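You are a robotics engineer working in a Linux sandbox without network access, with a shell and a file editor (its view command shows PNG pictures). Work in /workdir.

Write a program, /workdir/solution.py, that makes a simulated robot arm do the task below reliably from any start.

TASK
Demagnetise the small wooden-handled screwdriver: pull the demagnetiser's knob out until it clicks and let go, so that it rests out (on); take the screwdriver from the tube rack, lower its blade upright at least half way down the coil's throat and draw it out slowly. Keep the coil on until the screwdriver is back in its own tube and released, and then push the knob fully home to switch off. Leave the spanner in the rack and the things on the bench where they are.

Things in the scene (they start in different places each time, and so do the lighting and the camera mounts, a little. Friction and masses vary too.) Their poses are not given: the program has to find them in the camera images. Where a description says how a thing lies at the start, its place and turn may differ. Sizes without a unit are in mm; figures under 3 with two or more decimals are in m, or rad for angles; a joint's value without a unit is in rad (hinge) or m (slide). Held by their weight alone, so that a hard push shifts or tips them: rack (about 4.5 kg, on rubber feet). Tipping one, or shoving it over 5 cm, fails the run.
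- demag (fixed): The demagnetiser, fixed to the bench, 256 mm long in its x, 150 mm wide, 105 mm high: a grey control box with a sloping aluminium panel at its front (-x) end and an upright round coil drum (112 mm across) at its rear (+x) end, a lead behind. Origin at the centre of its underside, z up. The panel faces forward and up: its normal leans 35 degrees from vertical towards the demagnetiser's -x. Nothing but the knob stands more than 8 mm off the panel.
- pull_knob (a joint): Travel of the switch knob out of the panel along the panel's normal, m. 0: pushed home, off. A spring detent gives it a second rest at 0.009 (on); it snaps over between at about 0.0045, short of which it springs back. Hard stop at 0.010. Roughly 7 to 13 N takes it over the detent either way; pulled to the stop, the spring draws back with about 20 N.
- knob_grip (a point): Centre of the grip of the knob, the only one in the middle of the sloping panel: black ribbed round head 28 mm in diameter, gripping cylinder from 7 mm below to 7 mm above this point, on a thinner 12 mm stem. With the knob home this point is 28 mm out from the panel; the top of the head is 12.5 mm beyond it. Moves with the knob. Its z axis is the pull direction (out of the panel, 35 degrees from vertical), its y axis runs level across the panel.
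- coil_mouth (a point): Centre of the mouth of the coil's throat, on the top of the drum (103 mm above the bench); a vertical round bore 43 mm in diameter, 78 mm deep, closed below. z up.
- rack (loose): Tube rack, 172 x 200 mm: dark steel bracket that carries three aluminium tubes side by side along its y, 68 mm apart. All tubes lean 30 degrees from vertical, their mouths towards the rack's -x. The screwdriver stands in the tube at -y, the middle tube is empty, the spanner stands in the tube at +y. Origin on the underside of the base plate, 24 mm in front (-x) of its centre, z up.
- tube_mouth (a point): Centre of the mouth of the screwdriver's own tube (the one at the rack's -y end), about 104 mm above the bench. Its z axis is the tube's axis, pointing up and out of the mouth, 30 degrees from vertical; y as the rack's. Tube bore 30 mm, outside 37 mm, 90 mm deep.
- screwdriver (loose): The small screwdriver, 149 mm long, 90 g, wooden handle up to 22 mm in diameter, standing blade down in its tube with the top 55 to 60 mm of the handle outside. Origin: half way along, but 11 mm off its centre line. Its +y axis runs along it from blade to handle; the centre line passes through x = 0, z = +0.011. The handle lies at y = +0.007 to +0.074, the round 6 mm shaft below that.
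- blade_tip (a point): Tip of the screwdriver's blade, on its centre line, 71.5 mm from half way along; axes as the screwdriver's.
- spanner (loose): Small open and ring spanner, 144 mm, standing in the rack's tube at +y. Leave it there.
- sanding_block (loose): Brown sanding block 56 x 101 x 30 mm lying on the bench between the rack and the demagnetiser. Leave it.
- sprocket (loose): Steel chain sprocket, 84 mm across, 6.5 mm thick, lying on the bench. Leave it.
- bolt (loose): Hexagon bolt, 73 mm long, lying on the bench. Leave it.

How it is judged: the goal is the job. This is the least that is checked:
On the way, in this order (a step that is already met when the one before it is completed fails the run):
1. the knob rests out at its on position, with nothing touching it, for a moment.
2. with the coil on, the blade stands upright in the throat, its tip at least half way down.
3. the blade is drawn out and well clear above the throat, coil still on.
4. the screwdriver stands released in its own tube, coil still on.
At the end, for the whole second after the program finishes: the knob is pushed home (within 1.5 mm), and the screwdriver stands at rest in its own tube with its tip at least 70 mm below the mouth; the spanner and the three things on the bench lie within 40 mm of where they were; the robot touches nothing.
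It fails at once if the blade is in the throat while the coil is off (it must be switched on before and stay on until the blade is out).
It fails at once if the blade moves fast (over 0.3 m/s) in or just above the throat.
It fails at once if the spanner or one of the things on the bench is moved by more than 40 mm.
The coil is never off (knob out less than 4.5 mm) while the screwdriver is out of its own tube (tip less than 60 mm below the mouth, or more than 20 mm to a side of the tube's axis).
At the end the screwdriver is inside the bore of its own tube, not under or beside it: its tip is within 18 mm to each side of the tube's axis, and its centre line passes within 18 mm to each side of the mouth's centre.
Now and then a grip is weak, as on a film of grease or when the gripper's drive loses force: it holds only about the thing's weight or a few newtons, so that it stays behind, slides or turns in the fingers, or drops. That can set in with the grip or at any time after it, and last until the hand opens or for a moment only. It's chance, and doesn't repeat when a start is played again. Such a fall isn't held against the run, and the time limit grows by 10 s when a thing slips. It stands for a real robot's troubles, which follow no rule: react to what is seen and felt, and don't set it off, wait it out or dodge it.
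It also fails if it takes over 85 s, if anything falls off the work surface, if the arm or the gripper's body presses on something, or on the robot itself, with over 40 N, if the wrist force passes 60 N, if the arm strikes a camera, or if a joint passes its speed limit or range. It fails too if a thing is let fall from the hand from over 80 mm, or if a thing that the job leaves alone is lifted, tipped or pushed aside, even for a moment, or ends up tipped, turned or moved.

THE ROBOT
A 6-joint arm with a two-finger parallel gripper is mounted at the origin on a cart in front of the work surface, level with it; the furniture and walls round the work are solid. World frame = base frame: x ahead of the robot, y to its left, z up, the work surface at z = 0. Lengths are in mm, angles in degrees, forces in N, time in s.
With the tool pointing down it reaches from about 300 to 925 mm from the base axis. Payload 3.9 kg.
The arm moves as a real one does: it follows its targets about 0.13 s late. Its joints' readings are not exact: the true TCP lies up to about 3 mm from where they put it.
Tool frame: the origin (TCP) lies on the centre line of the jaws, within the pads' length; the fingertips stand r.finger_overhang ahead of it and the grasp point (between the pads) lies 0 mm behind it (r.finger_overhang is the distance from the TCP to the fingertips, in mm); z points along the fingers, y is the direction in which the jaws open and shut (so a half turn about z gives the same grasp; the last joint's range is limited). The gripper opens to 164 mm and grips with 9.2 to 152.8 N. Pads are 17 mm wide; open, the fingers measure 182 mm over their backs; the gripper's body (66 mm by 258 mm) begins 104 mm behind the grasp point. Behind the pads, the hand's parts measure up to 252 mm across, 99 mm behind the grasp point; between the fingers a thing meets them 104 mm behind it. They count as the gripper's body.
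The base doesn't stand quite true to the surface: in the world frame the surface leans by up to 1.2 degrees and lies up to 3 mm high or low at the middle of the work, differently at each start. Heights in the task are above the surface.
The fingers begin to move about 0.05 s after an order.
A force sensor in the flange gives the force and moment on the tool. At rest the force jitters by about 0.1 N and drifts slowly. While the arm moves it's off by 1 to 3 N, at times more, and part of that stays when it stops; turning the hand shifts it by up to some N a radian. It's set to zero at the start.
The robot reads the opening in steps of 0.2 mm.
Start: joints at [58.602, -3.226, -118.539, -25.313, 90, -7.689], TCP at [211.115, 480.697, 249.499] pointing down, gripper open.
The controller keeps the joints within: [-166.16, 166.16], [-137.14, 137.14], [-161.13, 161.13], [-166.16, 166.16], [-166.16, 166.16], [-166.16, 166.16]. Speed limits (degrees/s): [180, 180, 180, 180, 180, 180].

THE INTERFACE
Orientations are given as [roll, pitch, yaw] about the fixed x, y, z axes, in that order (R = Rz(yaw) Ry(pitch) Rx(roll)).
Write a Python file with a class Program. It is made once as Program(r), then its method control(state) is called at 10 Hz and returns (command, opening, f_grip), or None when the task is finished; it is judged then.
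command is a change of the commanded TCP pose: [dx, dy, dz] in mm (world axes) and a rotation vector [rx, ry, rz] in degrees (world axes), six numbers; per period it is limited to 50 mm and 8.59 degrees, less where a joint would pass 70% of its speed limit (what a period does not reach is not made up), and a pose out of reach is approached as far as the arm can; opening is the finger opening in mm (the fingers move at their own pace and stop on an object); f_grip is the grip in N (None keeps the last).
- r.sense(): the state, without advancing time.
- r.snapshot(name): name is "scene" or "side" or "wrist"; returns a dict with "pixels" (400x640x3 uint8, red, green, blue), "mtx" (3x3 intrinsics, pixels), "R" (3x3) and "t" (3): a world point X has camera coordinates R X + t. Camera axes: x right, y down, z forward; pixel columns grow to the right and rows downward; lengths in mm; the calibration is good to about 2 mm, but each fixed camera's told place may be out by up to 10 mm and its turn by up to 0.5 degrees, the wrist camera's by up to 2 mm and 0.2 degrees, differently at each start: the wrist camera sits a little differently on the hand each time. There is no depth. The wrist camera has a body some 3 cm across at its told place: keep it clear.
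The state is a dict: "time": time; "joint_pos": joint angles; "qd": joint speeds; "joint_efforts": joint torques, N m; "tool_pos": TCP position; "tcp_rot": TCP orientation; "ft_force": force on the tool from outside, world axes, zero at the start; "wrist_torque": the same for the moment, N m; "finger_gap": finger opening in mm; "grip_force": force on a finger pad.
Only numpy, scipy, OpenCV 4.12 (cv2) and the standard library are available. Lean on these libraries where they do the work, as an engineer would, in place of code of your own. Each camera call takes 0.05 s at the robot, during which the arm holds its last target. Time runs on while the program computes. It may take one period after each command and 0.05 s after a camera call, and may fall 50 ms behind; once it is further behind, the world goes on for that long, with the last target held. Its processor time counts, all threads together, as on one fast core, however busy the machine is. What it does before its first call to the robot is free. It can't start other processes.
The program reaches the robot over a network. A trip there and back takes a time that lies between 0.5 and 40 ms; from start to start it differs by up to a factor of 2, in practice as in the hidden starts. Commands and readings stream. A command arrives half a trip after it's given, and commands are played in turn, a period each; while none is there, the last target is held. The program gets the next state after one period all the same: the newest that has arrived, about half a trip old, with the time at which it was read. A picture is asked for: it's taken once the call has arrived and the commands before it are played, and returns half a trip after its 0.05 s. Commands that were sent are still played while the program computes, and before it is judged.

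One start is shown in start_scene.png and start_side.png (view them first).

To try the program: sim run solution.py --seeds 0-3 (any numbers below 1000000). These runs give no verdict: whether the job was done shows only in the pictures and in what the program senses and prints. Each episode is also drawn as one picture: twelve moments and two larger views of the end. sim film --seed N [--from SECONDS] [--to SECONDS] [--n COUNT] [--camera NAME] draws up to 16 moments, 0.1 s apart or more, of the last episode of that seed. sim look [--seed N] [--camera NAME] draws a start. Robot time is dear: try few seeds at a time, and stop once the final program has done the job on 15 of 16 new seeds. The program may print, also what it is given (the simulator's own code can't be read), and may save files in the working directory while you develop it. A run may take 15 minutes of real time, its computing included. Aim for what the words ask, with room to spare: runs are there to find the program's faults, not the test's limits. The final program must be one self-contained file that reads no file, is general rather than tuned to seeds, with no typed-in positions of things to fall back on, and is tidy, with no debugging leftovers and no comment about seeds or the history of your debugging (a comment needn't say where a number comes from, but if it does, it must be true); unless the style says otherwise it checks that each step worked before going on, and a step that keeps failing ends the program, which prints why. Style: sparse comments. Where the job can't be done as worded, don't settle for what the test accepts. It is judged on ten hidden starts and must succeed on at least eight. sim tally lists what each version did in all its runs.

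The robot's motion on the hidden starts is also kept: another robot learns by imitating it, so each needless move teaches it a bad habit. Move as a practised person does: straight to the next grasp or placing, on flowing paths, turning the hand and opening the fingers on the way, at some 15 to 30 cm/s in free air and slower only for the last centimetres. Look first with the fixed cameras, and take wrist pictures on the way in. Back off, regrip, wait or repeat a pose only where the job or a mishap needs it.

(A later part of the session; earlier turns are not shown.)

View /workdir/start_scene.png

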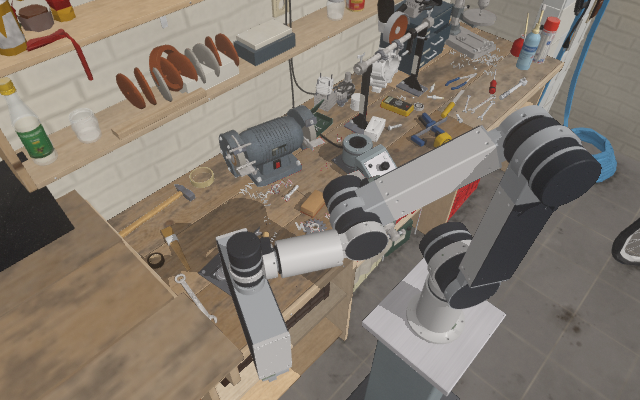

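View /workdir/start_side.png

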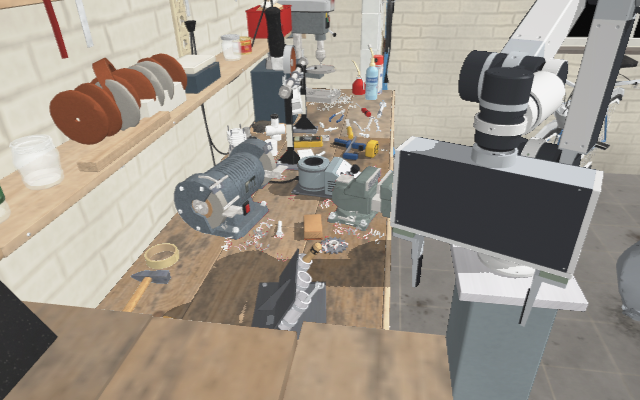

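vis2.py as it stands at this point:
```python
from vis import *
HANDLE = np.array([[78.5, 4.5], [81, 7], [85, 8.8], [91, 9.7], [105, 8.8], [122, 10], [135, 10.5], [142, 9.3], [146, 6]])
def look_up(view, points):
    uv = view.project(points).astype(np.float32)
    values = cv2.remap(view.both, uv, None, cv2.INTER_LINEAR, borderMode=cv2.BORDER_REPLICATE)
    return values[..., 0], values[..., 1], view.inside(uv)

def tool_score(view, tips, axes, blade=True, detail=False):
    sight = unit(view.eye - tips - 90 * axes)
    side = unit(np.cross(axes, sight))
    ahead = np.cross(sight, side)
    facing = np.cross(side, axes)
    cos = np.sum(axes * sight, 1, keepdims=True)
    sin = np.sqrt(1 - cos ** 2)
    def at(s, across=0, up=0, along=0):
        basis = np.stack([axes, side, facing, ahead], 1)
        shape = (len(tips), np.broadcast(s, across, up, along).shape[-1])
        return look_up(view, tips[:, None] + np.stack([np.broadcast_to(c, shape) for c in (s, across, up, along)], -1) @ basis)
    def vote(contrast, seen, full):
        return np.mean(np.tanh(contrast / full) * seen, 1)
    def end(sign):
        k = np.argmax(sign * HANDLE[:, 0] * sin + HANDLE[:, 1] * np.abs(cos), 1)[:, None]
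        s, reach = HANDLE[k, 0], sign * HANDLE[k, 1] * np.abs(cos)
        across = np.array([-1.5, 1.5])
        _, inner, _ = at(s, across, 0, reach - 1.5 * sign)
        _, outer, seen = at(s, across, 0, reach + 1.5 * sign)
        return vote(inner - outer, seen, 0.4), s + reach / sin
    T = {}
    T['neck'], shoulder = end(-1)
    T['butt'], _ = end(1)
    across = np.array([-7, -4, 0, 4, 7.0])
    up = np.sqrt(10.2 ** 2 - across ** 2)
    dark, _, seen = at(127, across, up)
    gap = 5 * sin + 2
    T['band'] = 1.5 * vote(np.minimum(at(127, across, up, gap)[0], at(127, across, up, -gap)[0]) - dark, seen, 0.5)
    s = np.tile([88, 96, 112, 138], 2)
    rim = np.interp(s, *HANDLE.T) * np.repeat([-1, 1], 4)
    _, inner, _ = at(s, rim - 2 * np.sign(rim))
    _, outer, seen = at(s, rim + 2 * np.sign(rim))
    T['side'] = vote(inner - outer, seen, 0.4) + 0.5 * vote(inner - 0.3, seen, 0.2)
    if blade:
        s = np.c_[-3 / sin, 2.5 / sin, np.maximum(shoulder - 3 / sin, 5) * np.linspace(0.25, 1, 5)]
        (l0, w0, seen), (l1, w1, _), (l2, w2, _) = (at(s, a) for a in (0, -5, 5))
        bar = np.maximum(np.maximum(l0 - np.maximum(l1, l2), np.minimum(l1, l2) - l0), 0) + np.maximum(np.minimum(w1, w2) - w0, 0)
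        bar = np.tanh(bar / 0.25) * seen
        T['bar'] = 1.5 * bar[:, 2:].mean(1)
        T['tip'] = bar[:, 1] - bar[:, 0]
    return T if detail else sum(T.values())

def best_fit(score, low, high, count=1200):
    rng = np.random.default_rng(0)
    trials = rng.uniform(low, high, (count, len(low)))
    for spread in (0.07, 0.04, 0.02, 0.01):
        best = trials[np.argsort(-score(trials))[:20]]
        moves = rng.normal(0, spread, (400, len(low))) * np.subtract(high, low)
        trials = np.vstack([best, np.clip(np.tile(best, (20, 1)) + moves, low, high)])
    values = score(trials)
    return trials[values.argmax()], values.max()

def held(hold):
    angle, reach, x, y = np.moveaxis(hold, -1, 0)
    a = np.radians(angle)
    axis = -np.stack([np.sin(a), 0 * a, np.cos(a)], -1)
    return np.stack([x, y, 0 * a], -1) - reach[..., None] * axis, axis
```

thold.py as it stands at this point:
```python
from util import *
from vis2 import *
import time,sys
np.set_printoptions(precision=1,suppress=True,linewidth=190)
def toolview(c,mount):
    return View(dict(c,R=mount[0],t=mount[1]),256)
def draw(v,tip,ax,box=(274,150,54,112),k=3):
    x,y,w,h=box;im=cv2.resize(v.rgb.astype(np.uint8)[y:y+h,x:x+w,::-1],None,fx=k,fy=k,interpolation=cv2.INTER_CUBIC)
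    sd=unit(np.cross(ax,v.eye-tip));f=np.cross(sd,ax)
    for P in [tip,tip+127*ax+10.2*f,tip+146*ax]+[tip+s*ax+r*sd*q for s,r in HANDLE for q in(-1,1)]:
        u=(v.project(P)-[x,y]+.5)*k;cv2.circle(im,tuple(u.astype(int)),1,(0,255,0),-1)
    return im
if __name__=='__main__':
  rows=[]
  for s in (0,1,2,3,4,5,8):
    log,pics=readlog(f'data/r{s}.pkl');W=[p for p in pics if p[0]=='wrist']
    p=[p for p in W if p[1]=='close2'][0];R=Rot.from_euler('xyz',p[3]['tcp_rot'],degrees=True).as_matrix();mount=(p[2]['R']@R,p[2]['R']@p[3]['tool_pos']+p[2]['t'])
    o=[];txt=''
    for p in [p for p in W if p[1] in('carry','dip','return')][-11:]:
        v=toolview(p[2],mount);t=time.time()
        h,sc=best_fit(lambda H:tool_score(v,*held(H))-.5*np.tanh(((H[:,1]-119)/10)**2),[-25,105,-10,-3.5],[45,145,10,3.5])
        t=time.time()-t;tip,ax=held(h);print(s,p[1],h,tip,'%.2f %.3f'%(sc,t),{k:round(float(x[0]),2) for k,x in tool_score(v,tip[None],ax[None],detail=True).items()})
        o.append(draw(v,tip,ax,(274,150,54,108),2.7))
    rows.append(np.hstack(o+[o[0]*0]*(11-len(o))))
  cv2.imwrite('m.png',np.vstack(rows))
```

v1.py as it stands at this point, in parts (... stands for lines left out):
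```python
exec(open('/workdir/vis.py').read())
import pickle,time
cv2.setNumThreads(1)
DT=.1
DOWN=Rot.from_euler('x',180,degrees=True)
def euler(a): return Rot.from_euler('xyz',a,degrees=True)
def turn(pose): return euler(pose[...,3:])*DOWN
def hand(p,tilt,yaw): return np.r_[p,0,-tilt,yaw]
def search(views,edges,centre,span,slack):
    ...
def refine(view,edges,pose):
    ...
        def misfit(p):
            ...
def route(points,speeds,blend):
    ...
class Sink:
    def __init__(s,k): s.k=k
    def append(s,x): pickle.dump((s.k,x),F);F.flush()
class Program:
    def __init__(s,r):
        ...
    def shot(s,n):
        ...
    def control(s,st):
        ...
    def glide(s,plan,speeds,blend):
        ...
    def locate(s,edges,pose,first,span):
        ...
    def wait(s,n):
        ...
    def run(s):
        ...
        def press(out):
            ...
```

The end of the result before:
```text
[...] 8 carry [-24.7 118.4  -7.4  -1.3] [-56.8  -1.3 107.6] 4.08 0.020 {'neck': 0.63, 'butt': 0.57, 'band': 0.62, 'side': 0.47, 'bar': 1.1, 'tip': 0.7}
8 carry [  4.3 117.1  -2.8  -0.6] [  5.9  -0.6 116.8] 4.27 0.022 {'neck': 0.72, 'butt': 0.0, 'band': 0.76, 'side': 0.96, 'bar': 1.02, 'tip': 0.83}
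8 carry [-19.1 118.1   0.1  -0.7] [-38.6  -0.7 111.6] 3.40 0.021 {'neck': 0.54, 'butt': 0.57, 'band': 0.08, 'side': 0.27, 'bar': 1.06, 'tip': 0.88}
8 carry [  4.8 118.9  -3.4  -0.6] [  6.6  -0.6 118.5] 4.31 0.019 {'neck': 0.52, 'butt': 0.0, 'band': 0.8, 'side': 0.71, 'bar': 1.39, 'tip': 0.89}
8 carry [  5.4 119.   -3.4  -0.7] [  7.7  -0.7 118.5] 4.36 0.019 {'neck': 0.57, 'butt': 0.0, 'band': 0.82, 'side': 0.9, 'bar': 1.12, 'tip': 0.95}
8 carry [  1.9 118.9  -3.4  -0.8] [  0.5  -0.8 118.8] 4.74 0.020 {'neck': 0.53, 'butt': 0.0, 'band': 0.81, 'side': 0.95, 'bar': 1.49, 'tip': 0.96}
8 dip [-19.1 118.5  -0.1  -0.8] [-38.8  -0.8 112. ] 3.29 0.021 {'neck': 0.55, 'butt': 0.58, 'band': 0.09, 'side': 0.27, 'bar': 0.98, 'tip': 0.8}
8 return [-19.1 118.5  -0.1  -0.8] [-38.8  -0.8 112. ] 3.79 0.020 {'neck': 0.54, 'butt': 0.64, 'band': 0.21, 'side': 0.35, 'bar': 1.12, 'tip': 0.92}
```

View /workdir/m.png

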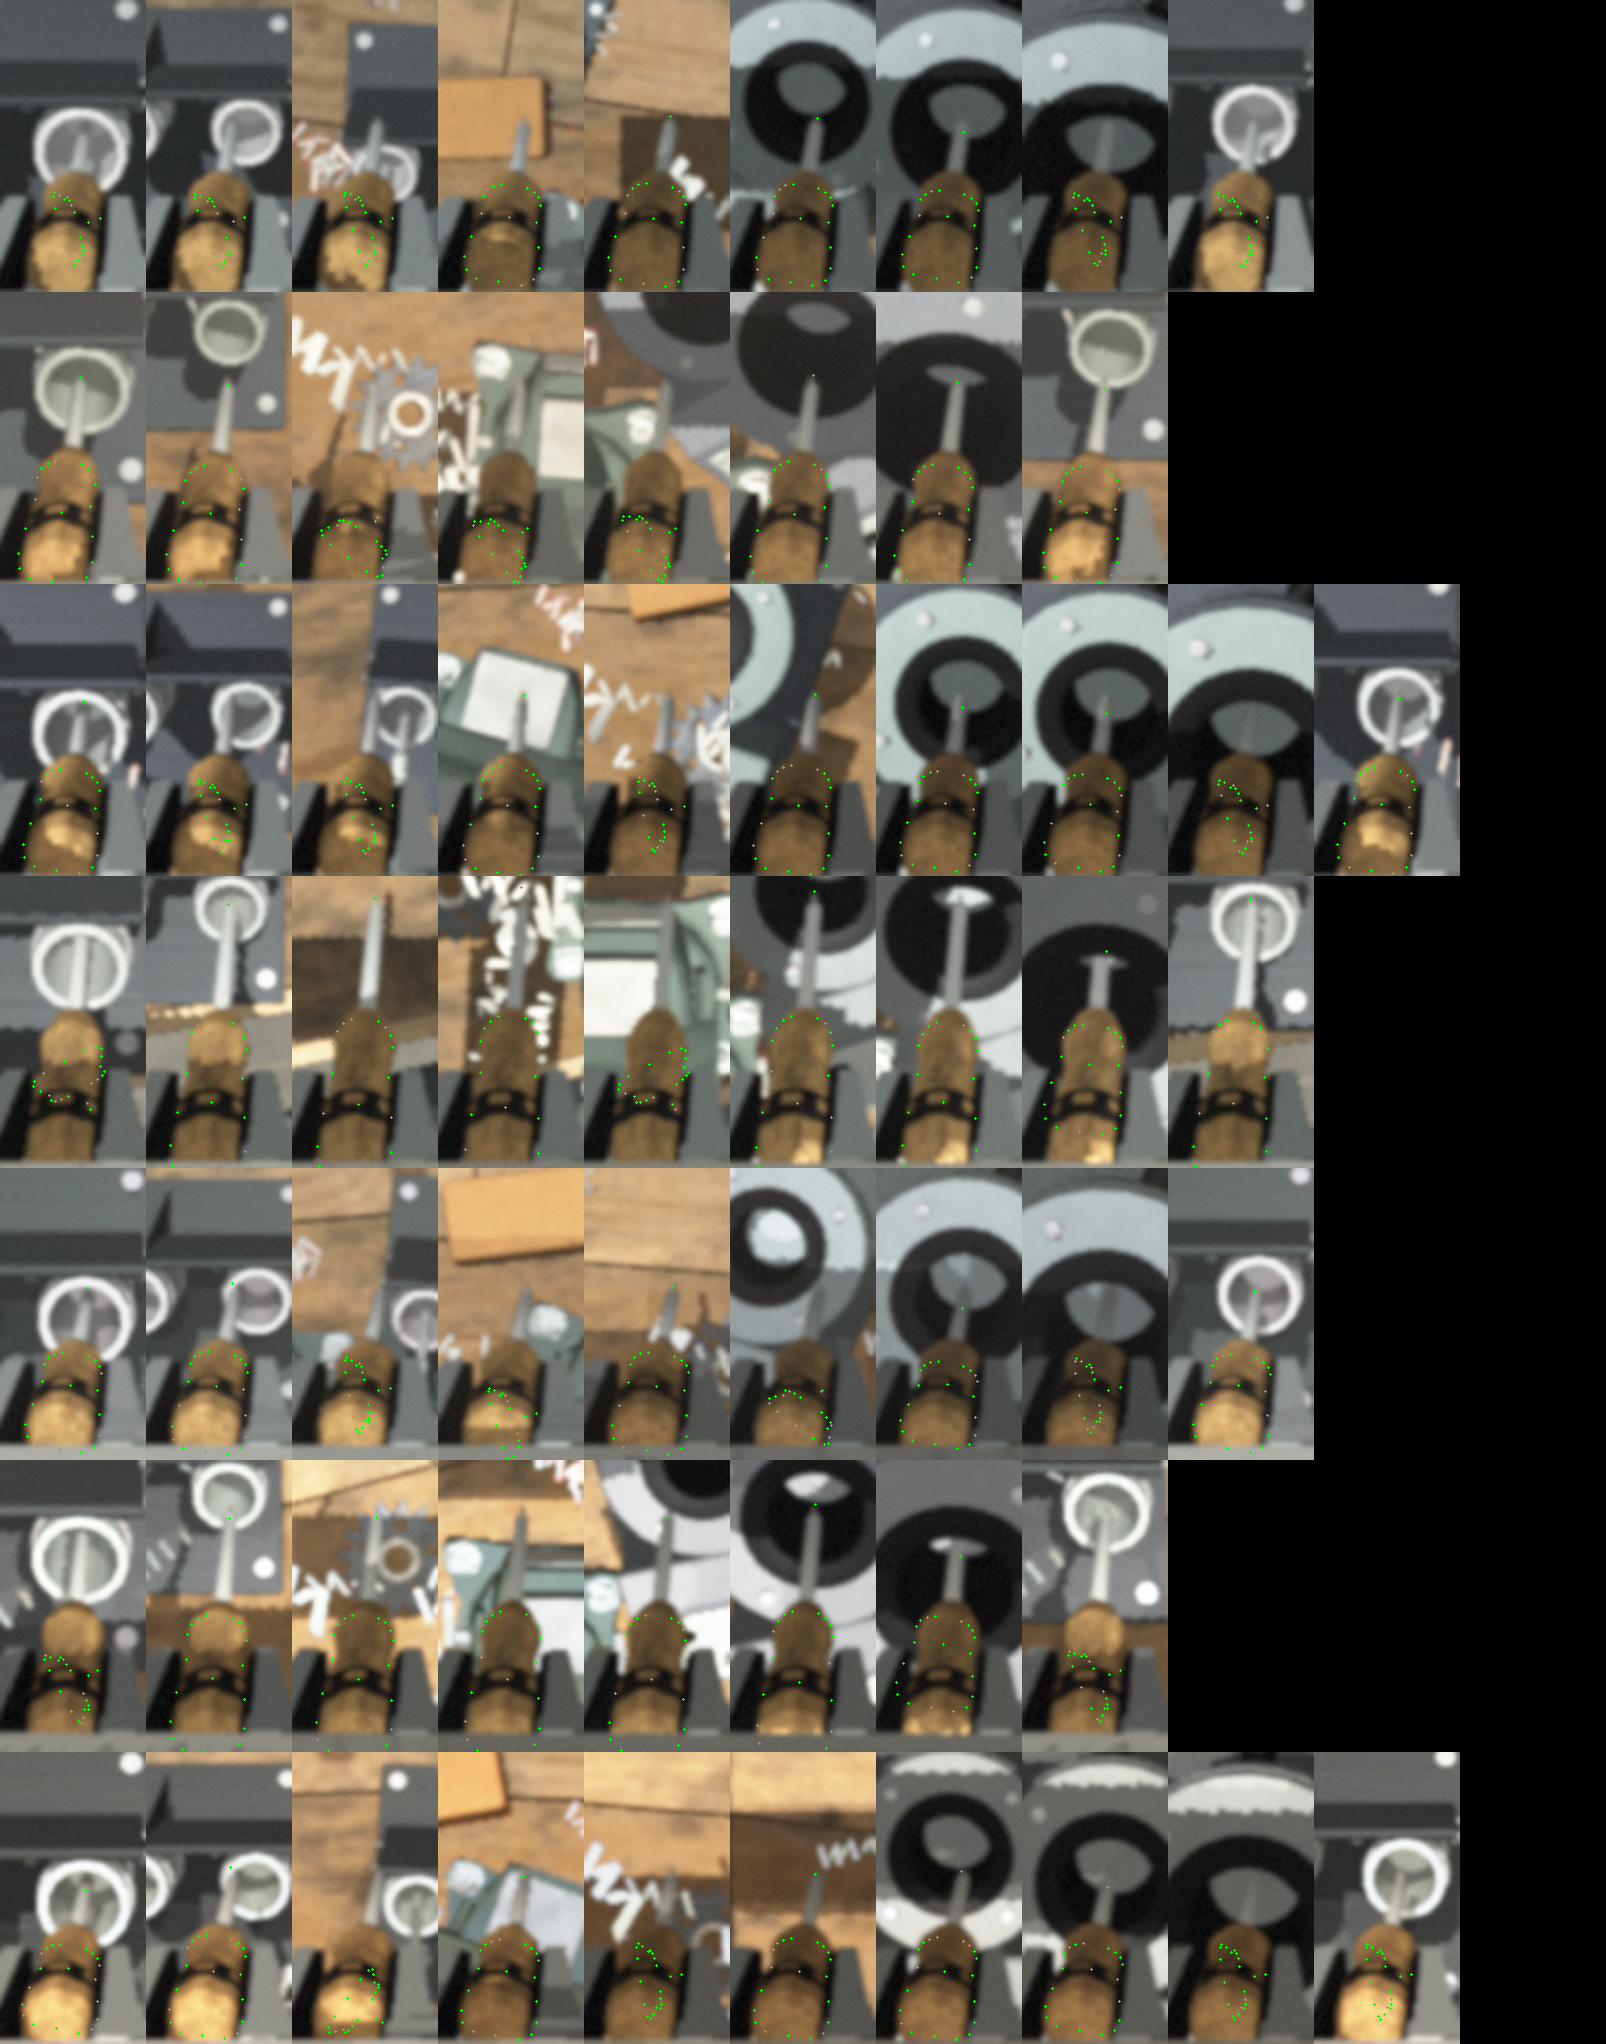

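```bash
cd /workdir; python3 - <<'E'
s=open('vis2.py').read()
s=s.replace("bar = np.tanh(bar / 0.25) * seen","bar = np.tanh(bar / 0.2) * seen * np.clip(2 - w0 / 0.2, 0, 1) * np.clip(shoulder * sin / 8 - 0.3, 0, 1)")
s=s.replace("T['band'] = 1.5","T['band'] = 2.5").replace("T['neck'], shoulder = end(-1)","neck, shoulder = end(-1)\n    T['neck'] = 2 * neck").replace("np.maximum(shoulder - 3 / sin, 5)","np.maximum(shoulder - 3 / sin, 5)")
open('vis2.py','w').write(s)
s=open('thold.py').read()
s=s.replace("in('carry','dip','return')","in('carry','return')").replace("print(s,p[1],h,tip,'%.2f %.3f'%(sc,t),","VS.append(v);h2,s2=best_fit(lambda H:tool_score(v,*held(H),blade=False)-.5*np.tanh(((H[:,1]-119)/10)**2),[-25,105,-10,-3.5],[45,145,10,3.5]);print(s,p[1],h,tip,'%.2f'%sc,'|',held(h2)[0],").replace("o=[];txt=''","o=[];VS=[]").replace("    rows.append(","    h,sc=best_fit(lambda H:np.mean([tool_score(v,*held(H)) for v in VS],0),[-25,105,-10,-3.5],[45,145,10,3.5]);print('ALL',h,held(h)[0],sc)\n    rows.append(")
open('thold.py','w').write(s)
E
python3 thold.py
```

```text
0 carry [  5.2 120.3  -3.5  -0.2] [  7.5  -0.2 119.8] 5.52 | [  4.4  -0.3 118.3] {'neck': 1.24, 'butt': 0.0, 'band': 1.53, 'side': 0.87, 'bar': 1.16, 'tip': 0.72}
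0 carry [  1.3 118.9  -2.9   0.7] [ -0.2   0.7 118.9] 4.61 | [  4.4  -0.1 118.5] {'neck': 1.32, 'butt': 0.0, 'band': 1.32, 'side': 0.82, 'bar': 0.61, 'tip': 0.55}
0 carry [  6.3 120.1  -3.3  -0.2] [  9.8  -0.2 119.4] 4.85 | [  4.3  -0.3 117.6] {'neck': 1.0, 'butt': 0.0, 'band': 1.47, 'side': 0.69, 'bar': 0.89, 'tip': 0.82}
0 carry [  4.4 117.5  -2.2  -0.5] [  6.8  -0.5 117.2] 5.89 | [  5.3  -0.3 117.8] {'neck': 1.28, 'butt': 0.0, 'band': 1.47, 'side': 0.71, 'bar': 1.47, 'tip': 0.97}
0 carry [  5.7 118.4  -2.7  -0.5] [  9.1  -0.5 117.8] 5.34 | [  5.4  -0.3 117.9] {'neck': 1.05, 'butt': 0.0, 'band': 1.47, 'side': 0.65, 'bar': 1.21, 'tip': 0.96}
0 carry [  5.3 119.8  -3.4  -0.1] [  7.6  -0.1 119.3] 6.01 | [  5.6  -0.1 117.1] {'neck': 1.25, 'butt': 0.0, 'band': 1.51, 'side': 0.81, 'bar': 1.45, 'tip': 0.99}
0 carry [  4.2 118.4  -2.7  -0.3] [  6.   -0.3 118.1] 5.55 | [  5.6  -0.4 118.9] {'neck': 1.32, 'butt': 0.0, 'band': 1.52, 'side': 0.8, 'bar': 1.46, 'tip': 0.45}
0 return [  4.6 117.6  -2.3  -0.5] [  7.2  -0.5 117.2] 4.89 | [  4.9  -0.1 118.3] {'neck': 1.37, 'butt': 0.0, 'band': 1.55, 'side': 0.92, 'bar': 0.57, 'tip': 0.49}
ALL [  4.5 108.2   1.7   0.2] [ 10.1   0.2 107.8] 5.181729005451779
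1 carry [ 12.4 115.8  -0.8  -1.8] [ 24.1  -1.8 113.1] 5.30 | [ 26.2  -1.8 112.9] {'neck': 1.31, 'butt': 0.0, 'band': 1.56, 'side': 0.93, 'bar': 0.75, 'tip': 0.79}
1 carry [ 10.6 114.1  -0.5  -1.2] [ 20.6  -1.2 112.1] 5.72 | [ 20.3  -1.9 115. ] {'neck': 1.34, 'butt': 0.0, 'band': 1.56, 'side': 0.61, 'bar': 1.43, 'tip': 0.89}
1 carry [ 11.2 120.5  -3.6  -2.4] [ 19.9  -2.4 118.1] 4.33 | [ 20.9  -2.2 117.4] {'neck': 1.27, 'butt': 0.0, 'band': 1.43, 'side': 0.71, 'bar': 0.83, 'tip': 0.11}
1 carry [ 10.  117.4  -1.8  -1.3] [ 18.5  -1.3 115.6] 4.49 | [ 20.3  -2.2 119.6] {'neck': 1.14, 'butt': 0.0, 'band': 1.31, 'side': 0.73, 'bar': 0.83, 'tip': 0.48}
1 carry [ 11.8 120.   -3.3  -2.2] [ 21.1  -2.2 117.5] 4.22 | [ 22.3  -1.4 114.2] {'neck': 1.18, 'butt': 0.0, 'band': 1.4, 'side': 0.71, 'bar': 0.22, 'tip': 0.71}
1 carry [ 12.5 116.8  -1.5  -1.2] [ 23.8  -1.2 114.1] 5.47 | [ 21.8  -1.8 113.4] {'neck': 1.13, 'butt': 0.0, 'band': 1.49, 'side': 0.76, 'bar': 1.34, 'tip': 0.78}
1 return [  9.9 115.   -0.6  -0.8] [ 19.1  -0.8 113.3] 5.82 | [ 21.2  -1.9 115.6] {'neck': 1.42, 'butt': 0.0, 'band': 1.46, 'side': 0.57, 'bar': 1.46, 'tip': 0.98}
ALL [ 10.6 105.    4.3  -0.7] [ 23.5  -0.7 103.2] 4.762956573920591
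2 carry [  5.8 117.5  -3.1  -0.6] [  8.7  -0.6 116.9] 5.78 | [  8.6  -0.8 117.5] {'neck': 1.45, 'butt': 0.0, 'band': 1.38, 'side': 0.87, 'bar': 1.19, 'tip': 0.89}
2 carry [  8.1 121.4  -4.5  -2.5] [ 12.5  -2.5 120.2] 4.85 | [  9.9  -0.7 117.7] {'neck': 1.34, 'butt': 0.0, 'band': 0.89, 'side': 0.55, 'bar': 1.17, 'tip': 0.94}
2 carry [  6.3 117.5  -2.8  -1. ] [ 10.1  -1.  116.8] 4.72 | [  8.9  -0.8 118. ] {'neck': 1.44, 'butt': 0.0, 'band': 1.34, 'side': 0.68, 'bar': 0.88, 'tip': 0.39}
2 carry [  7.3 118.3  -3.4  -0.2] [ 11.6  -0.2 117.3] 5.51 | [  9.9  -0.2 117.8] {'neck': 1.36, 'butt': 0.0, 'band': 1.38, 'side': 0.8, 'bar': 1.38, 'tip': 0.59}
2 carry [  6.3 115.3  -1.6  -1. ] [ 11.2  -1.  114.6] 5.09 | [ 10.   -0.4 118.5] {'neck': 1.27, 'butt': 0.0, 'band': 1.43, 'side': 0.66, 'bar': 1.04, 'tip': 0.76}
2 carry [  7.1 116.   -1.9  -0.5] [ 12.5  -0.5 115.1] 5.45 | [  9.6  -0.6 118.1] {'neck': 1.19, 'butt': 0.0, 'band': 1.41, 'side': 0.76, 'bar': 1.21, 'tip': 0.93}
2 carry [  4.8 117.7  -3.1  -0.3] [  6.9  -0.3 117.2] 5.77 | [ 10.1  -0.2 118.3] {'neck': 1.26, 'butt': 0.0, 'band': 1.34, 'side': 0.77, 'bar': 1.49, 'tip': 0.92}
2 carry [  3.8 116.2  -2.5  -0.8] [  5.1  -0.8 115.9] 5.18 | [ 10.4  -0.  117.6] {'neck': 1.02, 'butt': 0.0, 'band': 1.2, 'side': 0.74, 'bar': 1.5, 'tip': 0.76}
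2 return [  6.4 117.1  -2.5  -0.7] [ 10.6  -0.7 116.4] 5.57 | [  9.3  -0.5 117.5] {'neck': 1.43, 'butt': 0.0, 'band': 1.41, 'side': 0.86, 'bar': 1.02, 'tip': 0.88}
ALL [  6.1 112.9  -0.8  -0.2] [ 11.2  -0.2 112.3] 5.053075606877813
3 carry [ 25.8 118.3  -0.6  -0.9] [ 50.9  -0.9 106.5] 4.62 | [ 50.7  -0.8 108.2] {'neck': 1.45, 'butt': 0.0, 'band': 1.57, 'side': 0.93, 'bar': 0.68, 'tip': -0.01}
3 carry [ 24.8 119.4  -1.4  -0.7] [ 48.7  -0.7 108.4] 5.34 | [ 52.9  -0.2 105. ] {'neck': 1.32, 'butt': 0.0, 'band': 1.44, 'side': 0.91, 'bar': 1.27, 'tip': 0.4}
3 carry [ 26.4 119.3  -1.5  -0.6] [ 51.6  -0.6 106.9] 5.80 | [ 52.8  -0.9 106.4] {'neck': 1.28, 'butt': 0.0, 'band': 1.59, 'side': 0.77, 'bar': 1.49, 'tip': 0.68}
3 carry [ 29.4 124.6  -5.6  -0.6] [ 55.6  -0.6 108.5] 5.31 | [ 53.4  -0.9 105.8] {'neck': 1.3, 'butt': 0.0, 'band': 1.57, 'side': 0.72, 'bar': 0.89, 'tip': 0.98}
3 carry [ 27.6 116.6   0.3  -0.1] [ 54.4  -0.1 103.3] 4.61 | [ 53.9  -0.  103.3] {'neck': 1.26, 'butt': 0.0, 'band': 1.64, 'side': 0.83, 'bar': 0.5, 'tip': 0.4}
3 carry [ 27.8 119.6  -1.4  -0.7] [ 54.3  -0.7 105.8] 5.86 | [ 53.8  -0.9 106.6] {'neck': 1.35, 'butt': 0.0, 'band': 1.56, 'side': 0.87, 'bar': 1.09, 'tip': 0.99}
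3 carry [ 24.8 117.8  -0.4  -0.6] [ 49.   -0.6 107. ] 5.99 | [ 52.7  -0.9 108.5] {'neck': 1.22, 'butt': 0.0, 'band': 1.46, 'side': 0.98, 'bar': 1.43, 'tip': 0.92}
3 return [ 26.3 119.8  -1.7  -0.8] [ 51.4  -0.8 107.3] 5.73 | [ 52.3  -1.  107.5] {'neck': 1.44, 'butt': 0.0, 'band': 1.58, 'side': 0.8, 'bar': 1.22, 'tip': 0.69}
ALL [ 23.5 107.1   7.    0.3] [49.7  0.3 98.2] 5.041611797199585
4 carry [  5.  120.4  -3.6  -0.2] [  7.   -0.2 120. ] 5.45 | [  5.3  -0.9 118.2] {'neck': 1.32, 'butt': 0.0, 'band': 1.33, 'side': 0.85, 'bar': 1.23, 'tip': 0.73}
4 carry [  5.9 118.2  -2.6  -0.6] [  9.5  -0.6 117.6] 5.20 | [  5.5  -1.  118.6] {'neck': 1.15, 'butt': 0.0, 'band': 1.35, 'side': 0.84, 'bar': 0.92, 'tip': 0.95}
4 carry [  3.  118.4  -2.9  -0.2] [  3.4  -0.2 118.3] 4.08 | [  5.3  -0.3 118.1] {'neck': 1.34, 'butt': 0.0, 'band': 1.19, 'side': 0.82, 'bar': 0.74, 'tip': 0.0}
4 carry [  5.1 118.7  -2.9  -0.1] [  7.6  -0.1 118.2] 4.04 | [  5.4  -0.7 116.9] {'neck': 1.16, 'butt': 0.0, 'band': 1.19, 'side': 0.59, 'bar': 0.43, 'tip': 0.65}
4 carry [  5.2 118.2  -2.7   0.2] [  7.9   0.2 117.7] 4.71 | [  4.9  -0.9 118.8] {'neck': 1.19, 'butt': 0.0, 'band': 1.09, 'side': 0.53, 'bar': 1.12, 'tip': 0.79}
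4 carry [  3.2 117.9  -2.7  -0. ] [  3.9  -0.  117.7] 3.79 | [  5.4  -0.8 119. ] {'neck': 1.23, 'butt': 0.0, 'band': 1.12, 'side': 0.69, 'bar': 0.26, 'tip': 0.5}
4 carry [  0.4 115.2  -1.7   0.3] [ -0.9   0.3 115.2] 4.80 | [  6.   -0.5 119.9] {'neck': 0.81, 'butt': 0.0, 'band': 0.92, 'side': 0.67, 'bar': 1.48, 'tip': 0.99}
4 return [  4.1 118.4  -2.7  -0.5] [  5.8  -0.5 118.1] 5.10 | [  5.  -1. 119.] {'neck': 1.43, 'butt': 0.0, 'band': 1.35, 'side': 0.87, 'bar': 0.67, 'tip': 0.78}
ALL [  4.8 115.5  -1.7  -0.1] [  7.9  -0.1 115.1] 4.382953046448528
5 carry [ 19.1 117.2   0.1   0.2] [ 38.4   0.2 110.8] 5.00 | [ 38.5  -0.5 113.2] {'neck': 1.48, 'butt': 0.0, 'band': 1.58, 'side': 0.69, 'bar': 0.81, 'tip': 0.44}
5 carry [ 17.7 117.4   0.5  -0.6] [ 36.2  -0.6 111.9] 5.50 | [ 38.4  -0.5 113. ] {'neck': 1.37, 'butt': 0.0, 'band': 1.47, 'side': 0.58, 'bar': 1.39, 'tip': 0.71}
5 carry [ 18.2 121.   -1.5  -0.8] [ 36.4  -0.8 114.9] 5.29 | [ 39.7  -0.5 112.1] {'neck': 1.31, 'butt': 0.0, 'band': 1.42, 'side': 0.56, 'bar': 1.13, 'tip': 0.89}
5 carry [ 19.2 118.8  -0.4  -0.3] [ 38.7  -0.3 112.2] 5.39 | [ 38.3  -0.5 112.5] {'neck': 1.28, 'butt': 0.0, 'band': 1.58, 'side': 0.78, 'bar': 0.83, 'tip': 0.92}
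5 carry [ 18.4 119.7  -1.2  -0.4] [ 36.5  -0.4 113.6] 5.35 | [ 37.7  -0.2 113.7] {'neck': 1.28, 'butt': 0.0, 'band': 1.55, 'side': 0.68, 'bar': 0.87, 'tip': 0.97}
5 carry [ 20.9 120.2  -1.3   0.1] [ 41.5   0.1 112.3] 5.89 | [ 38.2  -0.7 112.9] {'neck': 1.13, 'butt': 0.0, 'band': 1.53, 'side': 0.77, 'bar': 1.48, 'tip': 0.99}
5 return [ 18.7 116.8   0.6   0.1] [ 38.    0.1 110.6] 4.71 | [ 37.3  -0.5 111.5] {'neck': 1.48, 'butt': 0.0, 'band': 1.56, 'side': 0.5, 'bar': 0.97, 'tip': 0.23}
ALL [ 19.1 123.5  -3.4  -0.9] [ 37.1  -0.9 116.7] 5.072368561343423
8 carry [  5.  117.7  -2.7  -0.8] [  7.7  -0.8 117.3] 5.70 | [  4.9  -1.6 118.5] {'neck': 1.34, 'butt': 0.0, 'band': 1.44, 'side': 1.03, 'bar': 1.12, 'tip': 0.77}
8 carry [  6.1 120.7  -3.8  -1.7] [  9.   -1.7 120. ] 5.61 | [  4.2  -1.5 118.4] {'neck': 1.28, 'butt': 0.0, 'band': 1.5, 'side': 1.05, 'bar': 0.8, 'tip': 0.99}
8 carry [  5.6 120.5  -4.   -1.6] [  7.7  -1.6 119.9] 4.07 | [  4.   -1.  118.4] {'neck': 1.23, 'butt': 0.0, 'band': 1.37, 'side': 0.87, 'bar': 0.37, 'tip': 0.25}
8 carry [  4.2 119.   -3.6  -0.8] [  5.1  -0.8 118.6] 5.74 | [  4.6  -1.5 118.4] {'neck': 1.46, 'butt': 0.0, 'band': 1.29, 'side': 0.98, 'bar': 1.14, 'tip': 0.87}
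8 carry [  5.1 118.9  -3.   -0.5] [  7.5  -0.5 118.4] 4.71 | [  3.9  -1.  119.1] {'neck': 1.11, 'butt': 0.0, 'band': 1.35, 'side': 0.71, 'bar': 0.79, 'tip': 0.75}
8 carry [  4.8 120.1  -3.6  -0.9] [  6.3  -0.9 119.7] 5.48 | [  3.8  -1.  118.9] {'neck': 1.0, 'butt': 0.0, 'band': 1.41, 'side': 0.72, 'bar': 1.43, 'tip': 0.92}
8 carry [  5.6 119.2  -3.5  -0.7] [  8.   -0.7 118.6] 5.57 | [  3.9  -1.  118.4] {'neck': 1.12, 'butt': 0.0, 'band': 1.35, 'side': 0.9, 'bar': 1.22, 'tip': 0.98}
8 carry [  2.1 118.5  -3.1  -0.6] [  1.2  -0.6 118.4] 5.88 | [  5.9  -0.9 117.8] {'neck': 1.17, 'butt': 0.0, 'band': 1.33, 'side': 0.93, 'bar': 1.5, 'tip': 0.95}
8 return [  5.1 116.3  -2.3  -0.5] [  8.2  -0.5 115.8] 4.94 | [  4.1  -1.6 118.9] {'neck': 1.39, 'butt': 0.0, 'band': 1.36, 'side': 1.01, 'bar': 0.44, 'tip': 0.78}
ALL [  4.6 115.4  -1.9  -0.7] [  7.5  -0.7 115.1] 4.982825401218402
```

```bash
cd /workdir; cat > ttube.py <<'E'
from thold import *
exec(open('v1.py').read().split('def route')[0].split('cv2.setNumThreads(1)')[1])
def standing(view,mouth,frame,depth,play):
    def pose(p):
        tips=mouth+np.c_[p[:,:2],-depth-p[:,4]]@frame.T
        return tips,unit(mouth+np.c_[p[:,2:4],0*p[:,0]]@frame.T-tips)
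    b=np.array([play[0],play[0],play[1],play[1],2])
    p,sc=best_fit(lambda p:tool_score(view,*pose(p),blade=False),-b,b)
    t,a=pose(p[None]);return t[0],a[0],sc,p
def travel(view,demag):
    out=[]
    for t in np.arange(-3,13,.5):
        E=np.vstack([ring(PANEL+(35.3+t)*PANEL_OUT,PANEL_OUT,14,1,24)[8:17],ring(PANEL+(21+t)*PANEL_OUT,PANEL_OUT,14,1,24)[np.r_[0:5,20:24]]])
        a,b=(view.project(place(demag,E[:,:3]+s*E[:,6:9])) for s in(1.2,-1.2))
        out.append(np.mean(np.minimum(view.sample(LIGHT,a)-view.sample(LIGHT,b),.5)*view.inside(a)))
    return -3+.5*np.argmax(out),max(out)
K=rack_edges();D=demag_edges();rows=[]
for s,rk,dm in ((0,(537,-340,6),(599,196,-14)),(1,(522,197,-3),(578,-334,12)),(2,(422,-443,-13),(577,200,-12)),(3,(396,250,-10),(569,-346,2)),(4,(466,-379,-9),(619,225,-12)),(5,(590,154,-13),(568,-359,-7)),(8,(465,-438,-4),(582,298,8))):
    log,pics=readlog(f'data/r{s}.pkl');W=[p for p in pics if p[0]=='wrist'];g=lambda t,i:[p for p in W if p[1]==t][i];o=[]
    for p in (g('totool',-3),g('totool',-2),g('totool',-1),g('release',0),g('topush',0),g('return',0)):
        v=View(p[2],256);pose,q=refine(v,K,np.array([rk[0],rk[1],0,0,0,rk[2]],float))
        F=(euler(pose[3:])*euler([0,-30,0])).as_matrix();m=place(pose,np.array([0,-68,104.]))
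        tip,ax,sc,pp=standing(v,m,F,87,(12,6));print(s,p[1],'%.2f %.2f'%(q,sc),pp,F.T@(tip+119*ax-m),'lean %.1f'%np.degrees(np.arccos(ax[2])))
        u=v.project(tip+110*ax).astype(int);o.append(draw(v,tip,ax,(u[0]-35,u[1]-40,70,70),4))
    rows.append(np.hstack(o));t=''
    for p in (g('toknob',1),g('pull',0),g('totool',0),g('topush',-1),g('push',0),g('leave',0)):
        v=View(p[2],256);pose,q=refine(v,D,np.array([dm[0],dm[1],2,0,0,dm[2]],float));t+=' %s %.1f (%.2f q%.2f)'%(p[1],*travel(v,pose),q)
    print(t)
cv2.imwrite('m.png',np.vstack(rows))
E
python3 ttube.py
```

View /workdir/m.png

```text
0 totool 0.89 3.80 [ 4.   1.4 -2.1  2.5  0.4] [-4.3  2.9 31.3] lean 34.3
0 totool 0.82 4.11 [ 2.6  1.3 -2.   0.4 -1.8] [-3.9  0.1 33.6] lean 33.5
0 totool 0.72 3.90 [ 3.9  1.  -1.8  0.1 -1.3] [-3.9 -0.2 33. ] lean 34.1
0 release 0.73 3.94 [ 4.9  0.3 -1.6  0.5 -1.7] [-4.2  0.5 33.3] lean 34.7
0 topush 0.74 3.82 [ 4.5  2.4 -1.9  1.  -0.7] [-4.3  0.5 32.3] lean 34.6
0 return 0.82 -0.10 [-10.5  12.   -2.7  -5.4   1.2] [ -0.2 -10.9  28.1] lean 27.7
 toknob 0.5 (0.47 q0.92) pull 8.0 (0.35 q0.66) totool 9.5 (0.43 q0.82) topush 9.5 (0.29 q0.80) push -0.5 (0.29 q0.72) leave 0.5 (0.47 q0.91)
1 totool 0.91 4.33 [ 9.1 -2.2 -0.1 -3.2 -1.2] [-3.6 -3.6 32.5] lean 35.5
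1 totool 0.88 4.17 [ 8.3 -0.6 -1.6  0.1  2. ] [-4.8  0.3 29.3] lean 35.7
1 totool 0.74 4.05 [12.  -2.8 -0.9 -0.5  1.4] [-5.2  0.3 29.3] lean 37.6
1 release 0.92 0.04 [-8.4  9.7  6.   3.8  0.7] [10.8  1.9 29.5] lean 20.4
1 topush 0.92 0.02 [-12.    9.6   4.4   4.1   0. ] [10.1  2.2 29.7] lean 18.9
1 return 0.89 0.07 [10.5 11.3 -6.  -5.5  0.5] [-11.2 -10.8  27.4] lean 41.3
 toknob 0.0 (0.42 q0.91) pull 9.0 (0.32 q0.66) totool 9.5 (0.37 q0.76) topush 8.5 (0.30 q0.79) push 0.0 (0.29 q0.74) leave 0.5 (0.41 q0.90)
2 totool 0.88 3.85 [ 7.6  1.2 -1.8  2.8 -0.4] [-5.3  3.3 31.6] lean 36.9
2 totool 0.85 4.14 [ 5.7  0.7 -1.7 -0.  -1.4] [-4.6 -0.3 32.9] lean 35.4
2 totool 0.73 3.93 [ 7.8  0.6 -1.   0.2 -1.9] [-4.4  0.  33.3] lean 36.3
2 release 0.72 3.91 [ 8.9  0.7 -0.9  0.2 -1.7] [-4.6 -0.  33. ] lean 37.0
2 topush 0.75 3.83 [ 7.6  6.3 -2.3  1.9  0.7] [-5.7  0.4 30.4] lean 37.0
2 return 0.86 0.52 [-10.2  12.   -2.7  -5.5   0.1] [ -0.2 -11.3  29.2] lean 28.1
 toknob 0.5 (0.48 q0.91) pull 8.5 (0.36 q0.66) totool 10.0 (0.43 q0.82) topush 9.0 (0.30 q0.80) push -0.5 (0.30 q0.73) leave 0.5 (0.48 q0.93)
3 totool 0.88 3.71 [10.4  3.8 -1.8 -0.4  0.9] [-5.9 -1.8 29.8] lean 39.5
3 totool 0.86 3.54 [12.  -1.  -1.4 -0.1  0.6] [-6.   0.1 30.1] lean 40.1
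3 totool 0.67 3.58 [12.  -3.7 -1.7 -0.5  1.4] [-6.2  0.5 29.1] lean 40.1
3 release 0.68 3.61 [12.  -2.6 -1.5  0.4  1.6] [-5.9  1.4 29. ] lean 39.9
3 topush 0.74 3.66 [12.  -2.5 -1.7  0.3  1.9] [-6.1  1.2 28.7] lean 40.0
3 return 0.88 -0.03 [ 5.2 12.  -3.8 -5.9 -1.6] [ -7.  -12.3  30.4] lean 39.1
 toknob 0.5 (0.45 q0.90) pull 9.0 (0.35 q0.65) totool 9.5 (0.38 q0.75) topush 8.0 (0.28 q0.77) push -1.0 (0.28 q0.71) leave 0.5 (0.46 q0.92)
4 totool 0.90 3.09 [ 2.9  2.1 -2.2  2.9 -0.9] [-4.1  3.2 32.7] lean 33.2
4 totool 0.82 3.75 [ 4.1  2.6 -1.8  0.4 -1.5] [-4.1 -0.4 33.2] lean 33.7
4 totool 0.73 3.67 [ 5.6  1.  -1.6  0.3 -1. ] [-4.3  0.  32.6] lean 34.4
4 release 0.72 3.68 [ 6.3  0.4 -1.4  0.9 -1.3] [-4.3  1.  32.8] lean 34.8
4 topush 0.73 3.58 [ 6.4  1.1 -1.4  0.8 -1.2] [-4.3  0.7 32.7] lean 34.8
4 return 0.81 -0.04 [-12.   11.9  -3.6  -5.7  -0.3] [ -0.7 -11.6  29.4] lean 26.3
 toknob 0.0 (0.43 q0.87) pull 7.5 (0.38 q0.69) totool 9.0 (0.36 q0.78) topush 9.0 (0.26 q0.78) push -0.5 (0.26 q0.79) leave 0.5 (0.43 q0.93)
5 totool 0.88 4.21 [ 5.  -2.6  0.3 -3.7 -1.9] [-1.6 -4.1 33.7] lean 33.4
5 totool 0.88 4.32 [ 2.  -2.6 -1.9 -0.9  1.4] [-3.3 -0.3 30.4] lean 32.5
5 totool 0.69 3.85 [ 3.9  1.1 -1.5  0.5  2. ] [-3.3  0.3 29.8] lean 33.5
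5 release 0.68 3.88 [ 5.6  0.8 -1.4  1.1  2. ] [-3.8  1.3 29.6] lean 34.5
5 topush 0.74 4.25 [ 6.3 -1.2 -0.9  0.8  0.7] [-3.4  1.5 30.9] lean 34.6
5 return 0.92 0.29 [-12.   -7.1   6.   -2.6   1.9] [11.6 -1.2 27.6] lean 18.6
 toknob 1.0 (0.48 q0.92) pull 7.5 (0.37 q0.64) totool 10.0 (0.42 q0.80) topush 9.0 (0.29 q0.78) push 0.0 (0.29 q0.74) leave 0.5 (0.48 q0.94)
8 totool 0.86 3.47 [ 3.5  1.9 -1.8  2.5 -1.7] [-3.9  2.7 33.4] lean 33.6
8 totool 0.81 4.13 [ 3.3  2.1 -2.   0.1 -1.2] [-4.  -0.7 33. ] lean 33.5
8 totool 0.72 3.94 [ 3.3 -2.3 -2.  -0.7 -1.2] [-4.1 -0.1 33. ] lean 33.4
8 release 0.72 3.92 [ 6.9 -1.6 -1.1  0.3 -1.7] [-4.3  1.  33.2] lean 35.3
8 topush 0.72 3.89 [ 6.  -0.2 -1.4  0.6 -1.6] [-4.3  0.9 33.2] lean 34.9
8 return 0.79 0.30 [12.   3.4  4.7 -6.  -1.1] [ 1.9 -9.5 32. ] lean 35.2
 toknob 0.5 (0.48 q0.92) pull 8.0 (0.36 q0.68) totool 9.5 (0.42 q0.78) topush 9.0 (0.30 q0.82) push 0.0 (0.31 q0.73) leave 0.5 (0.49 q0.93)
```

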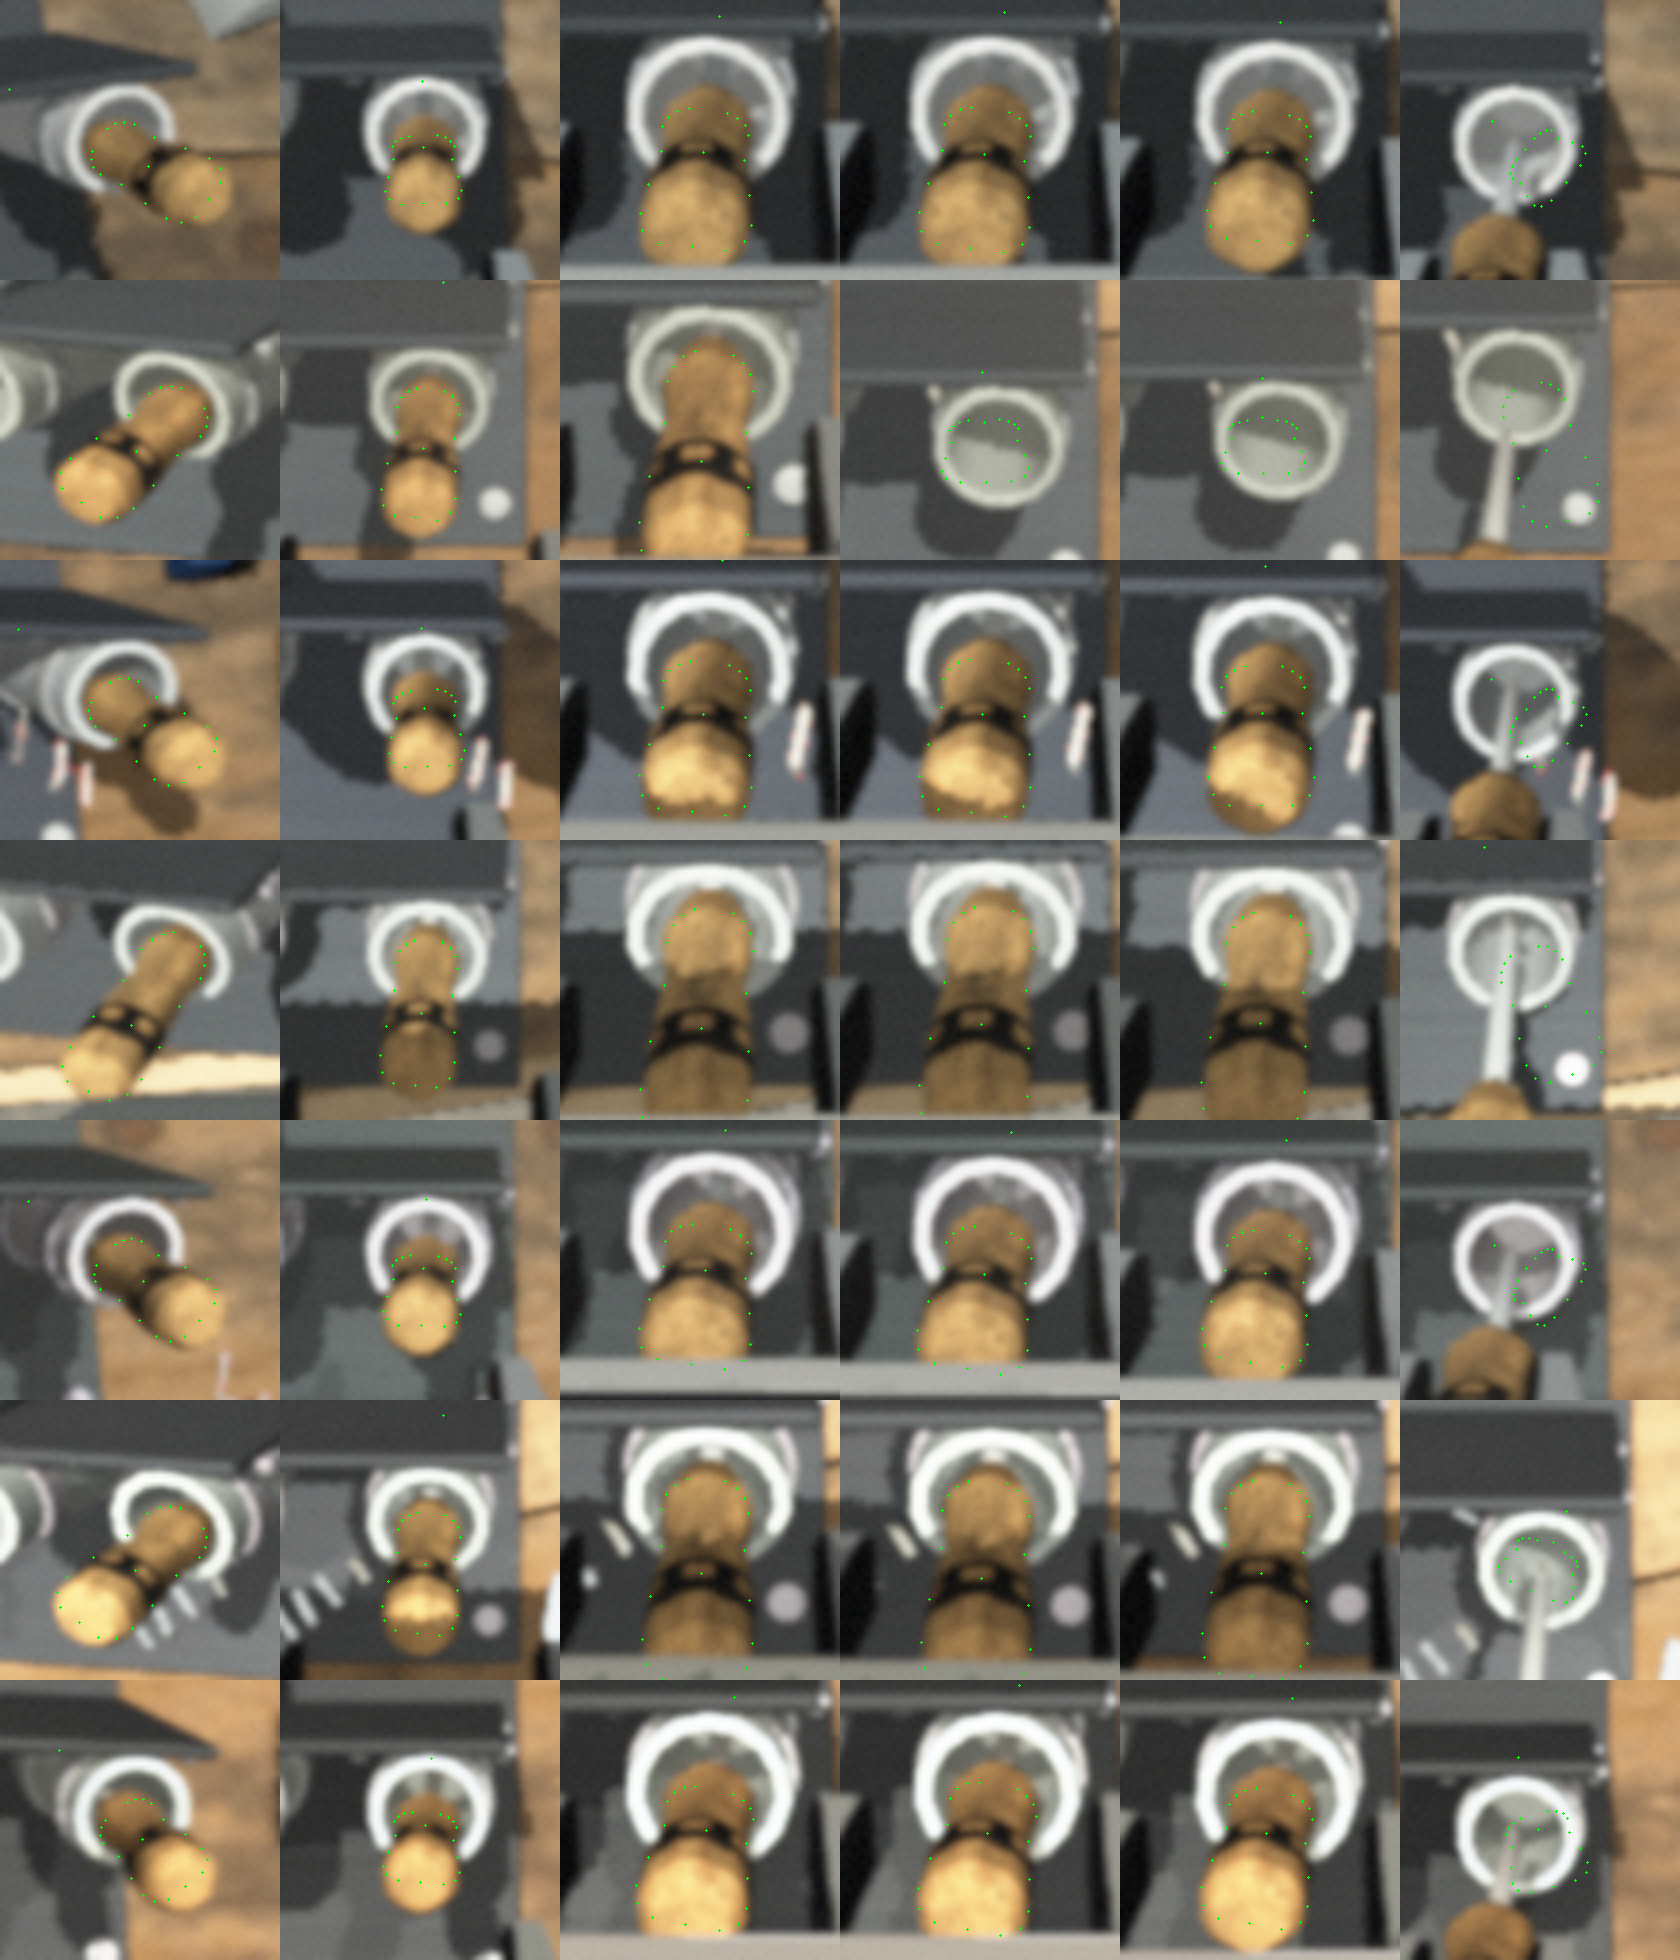

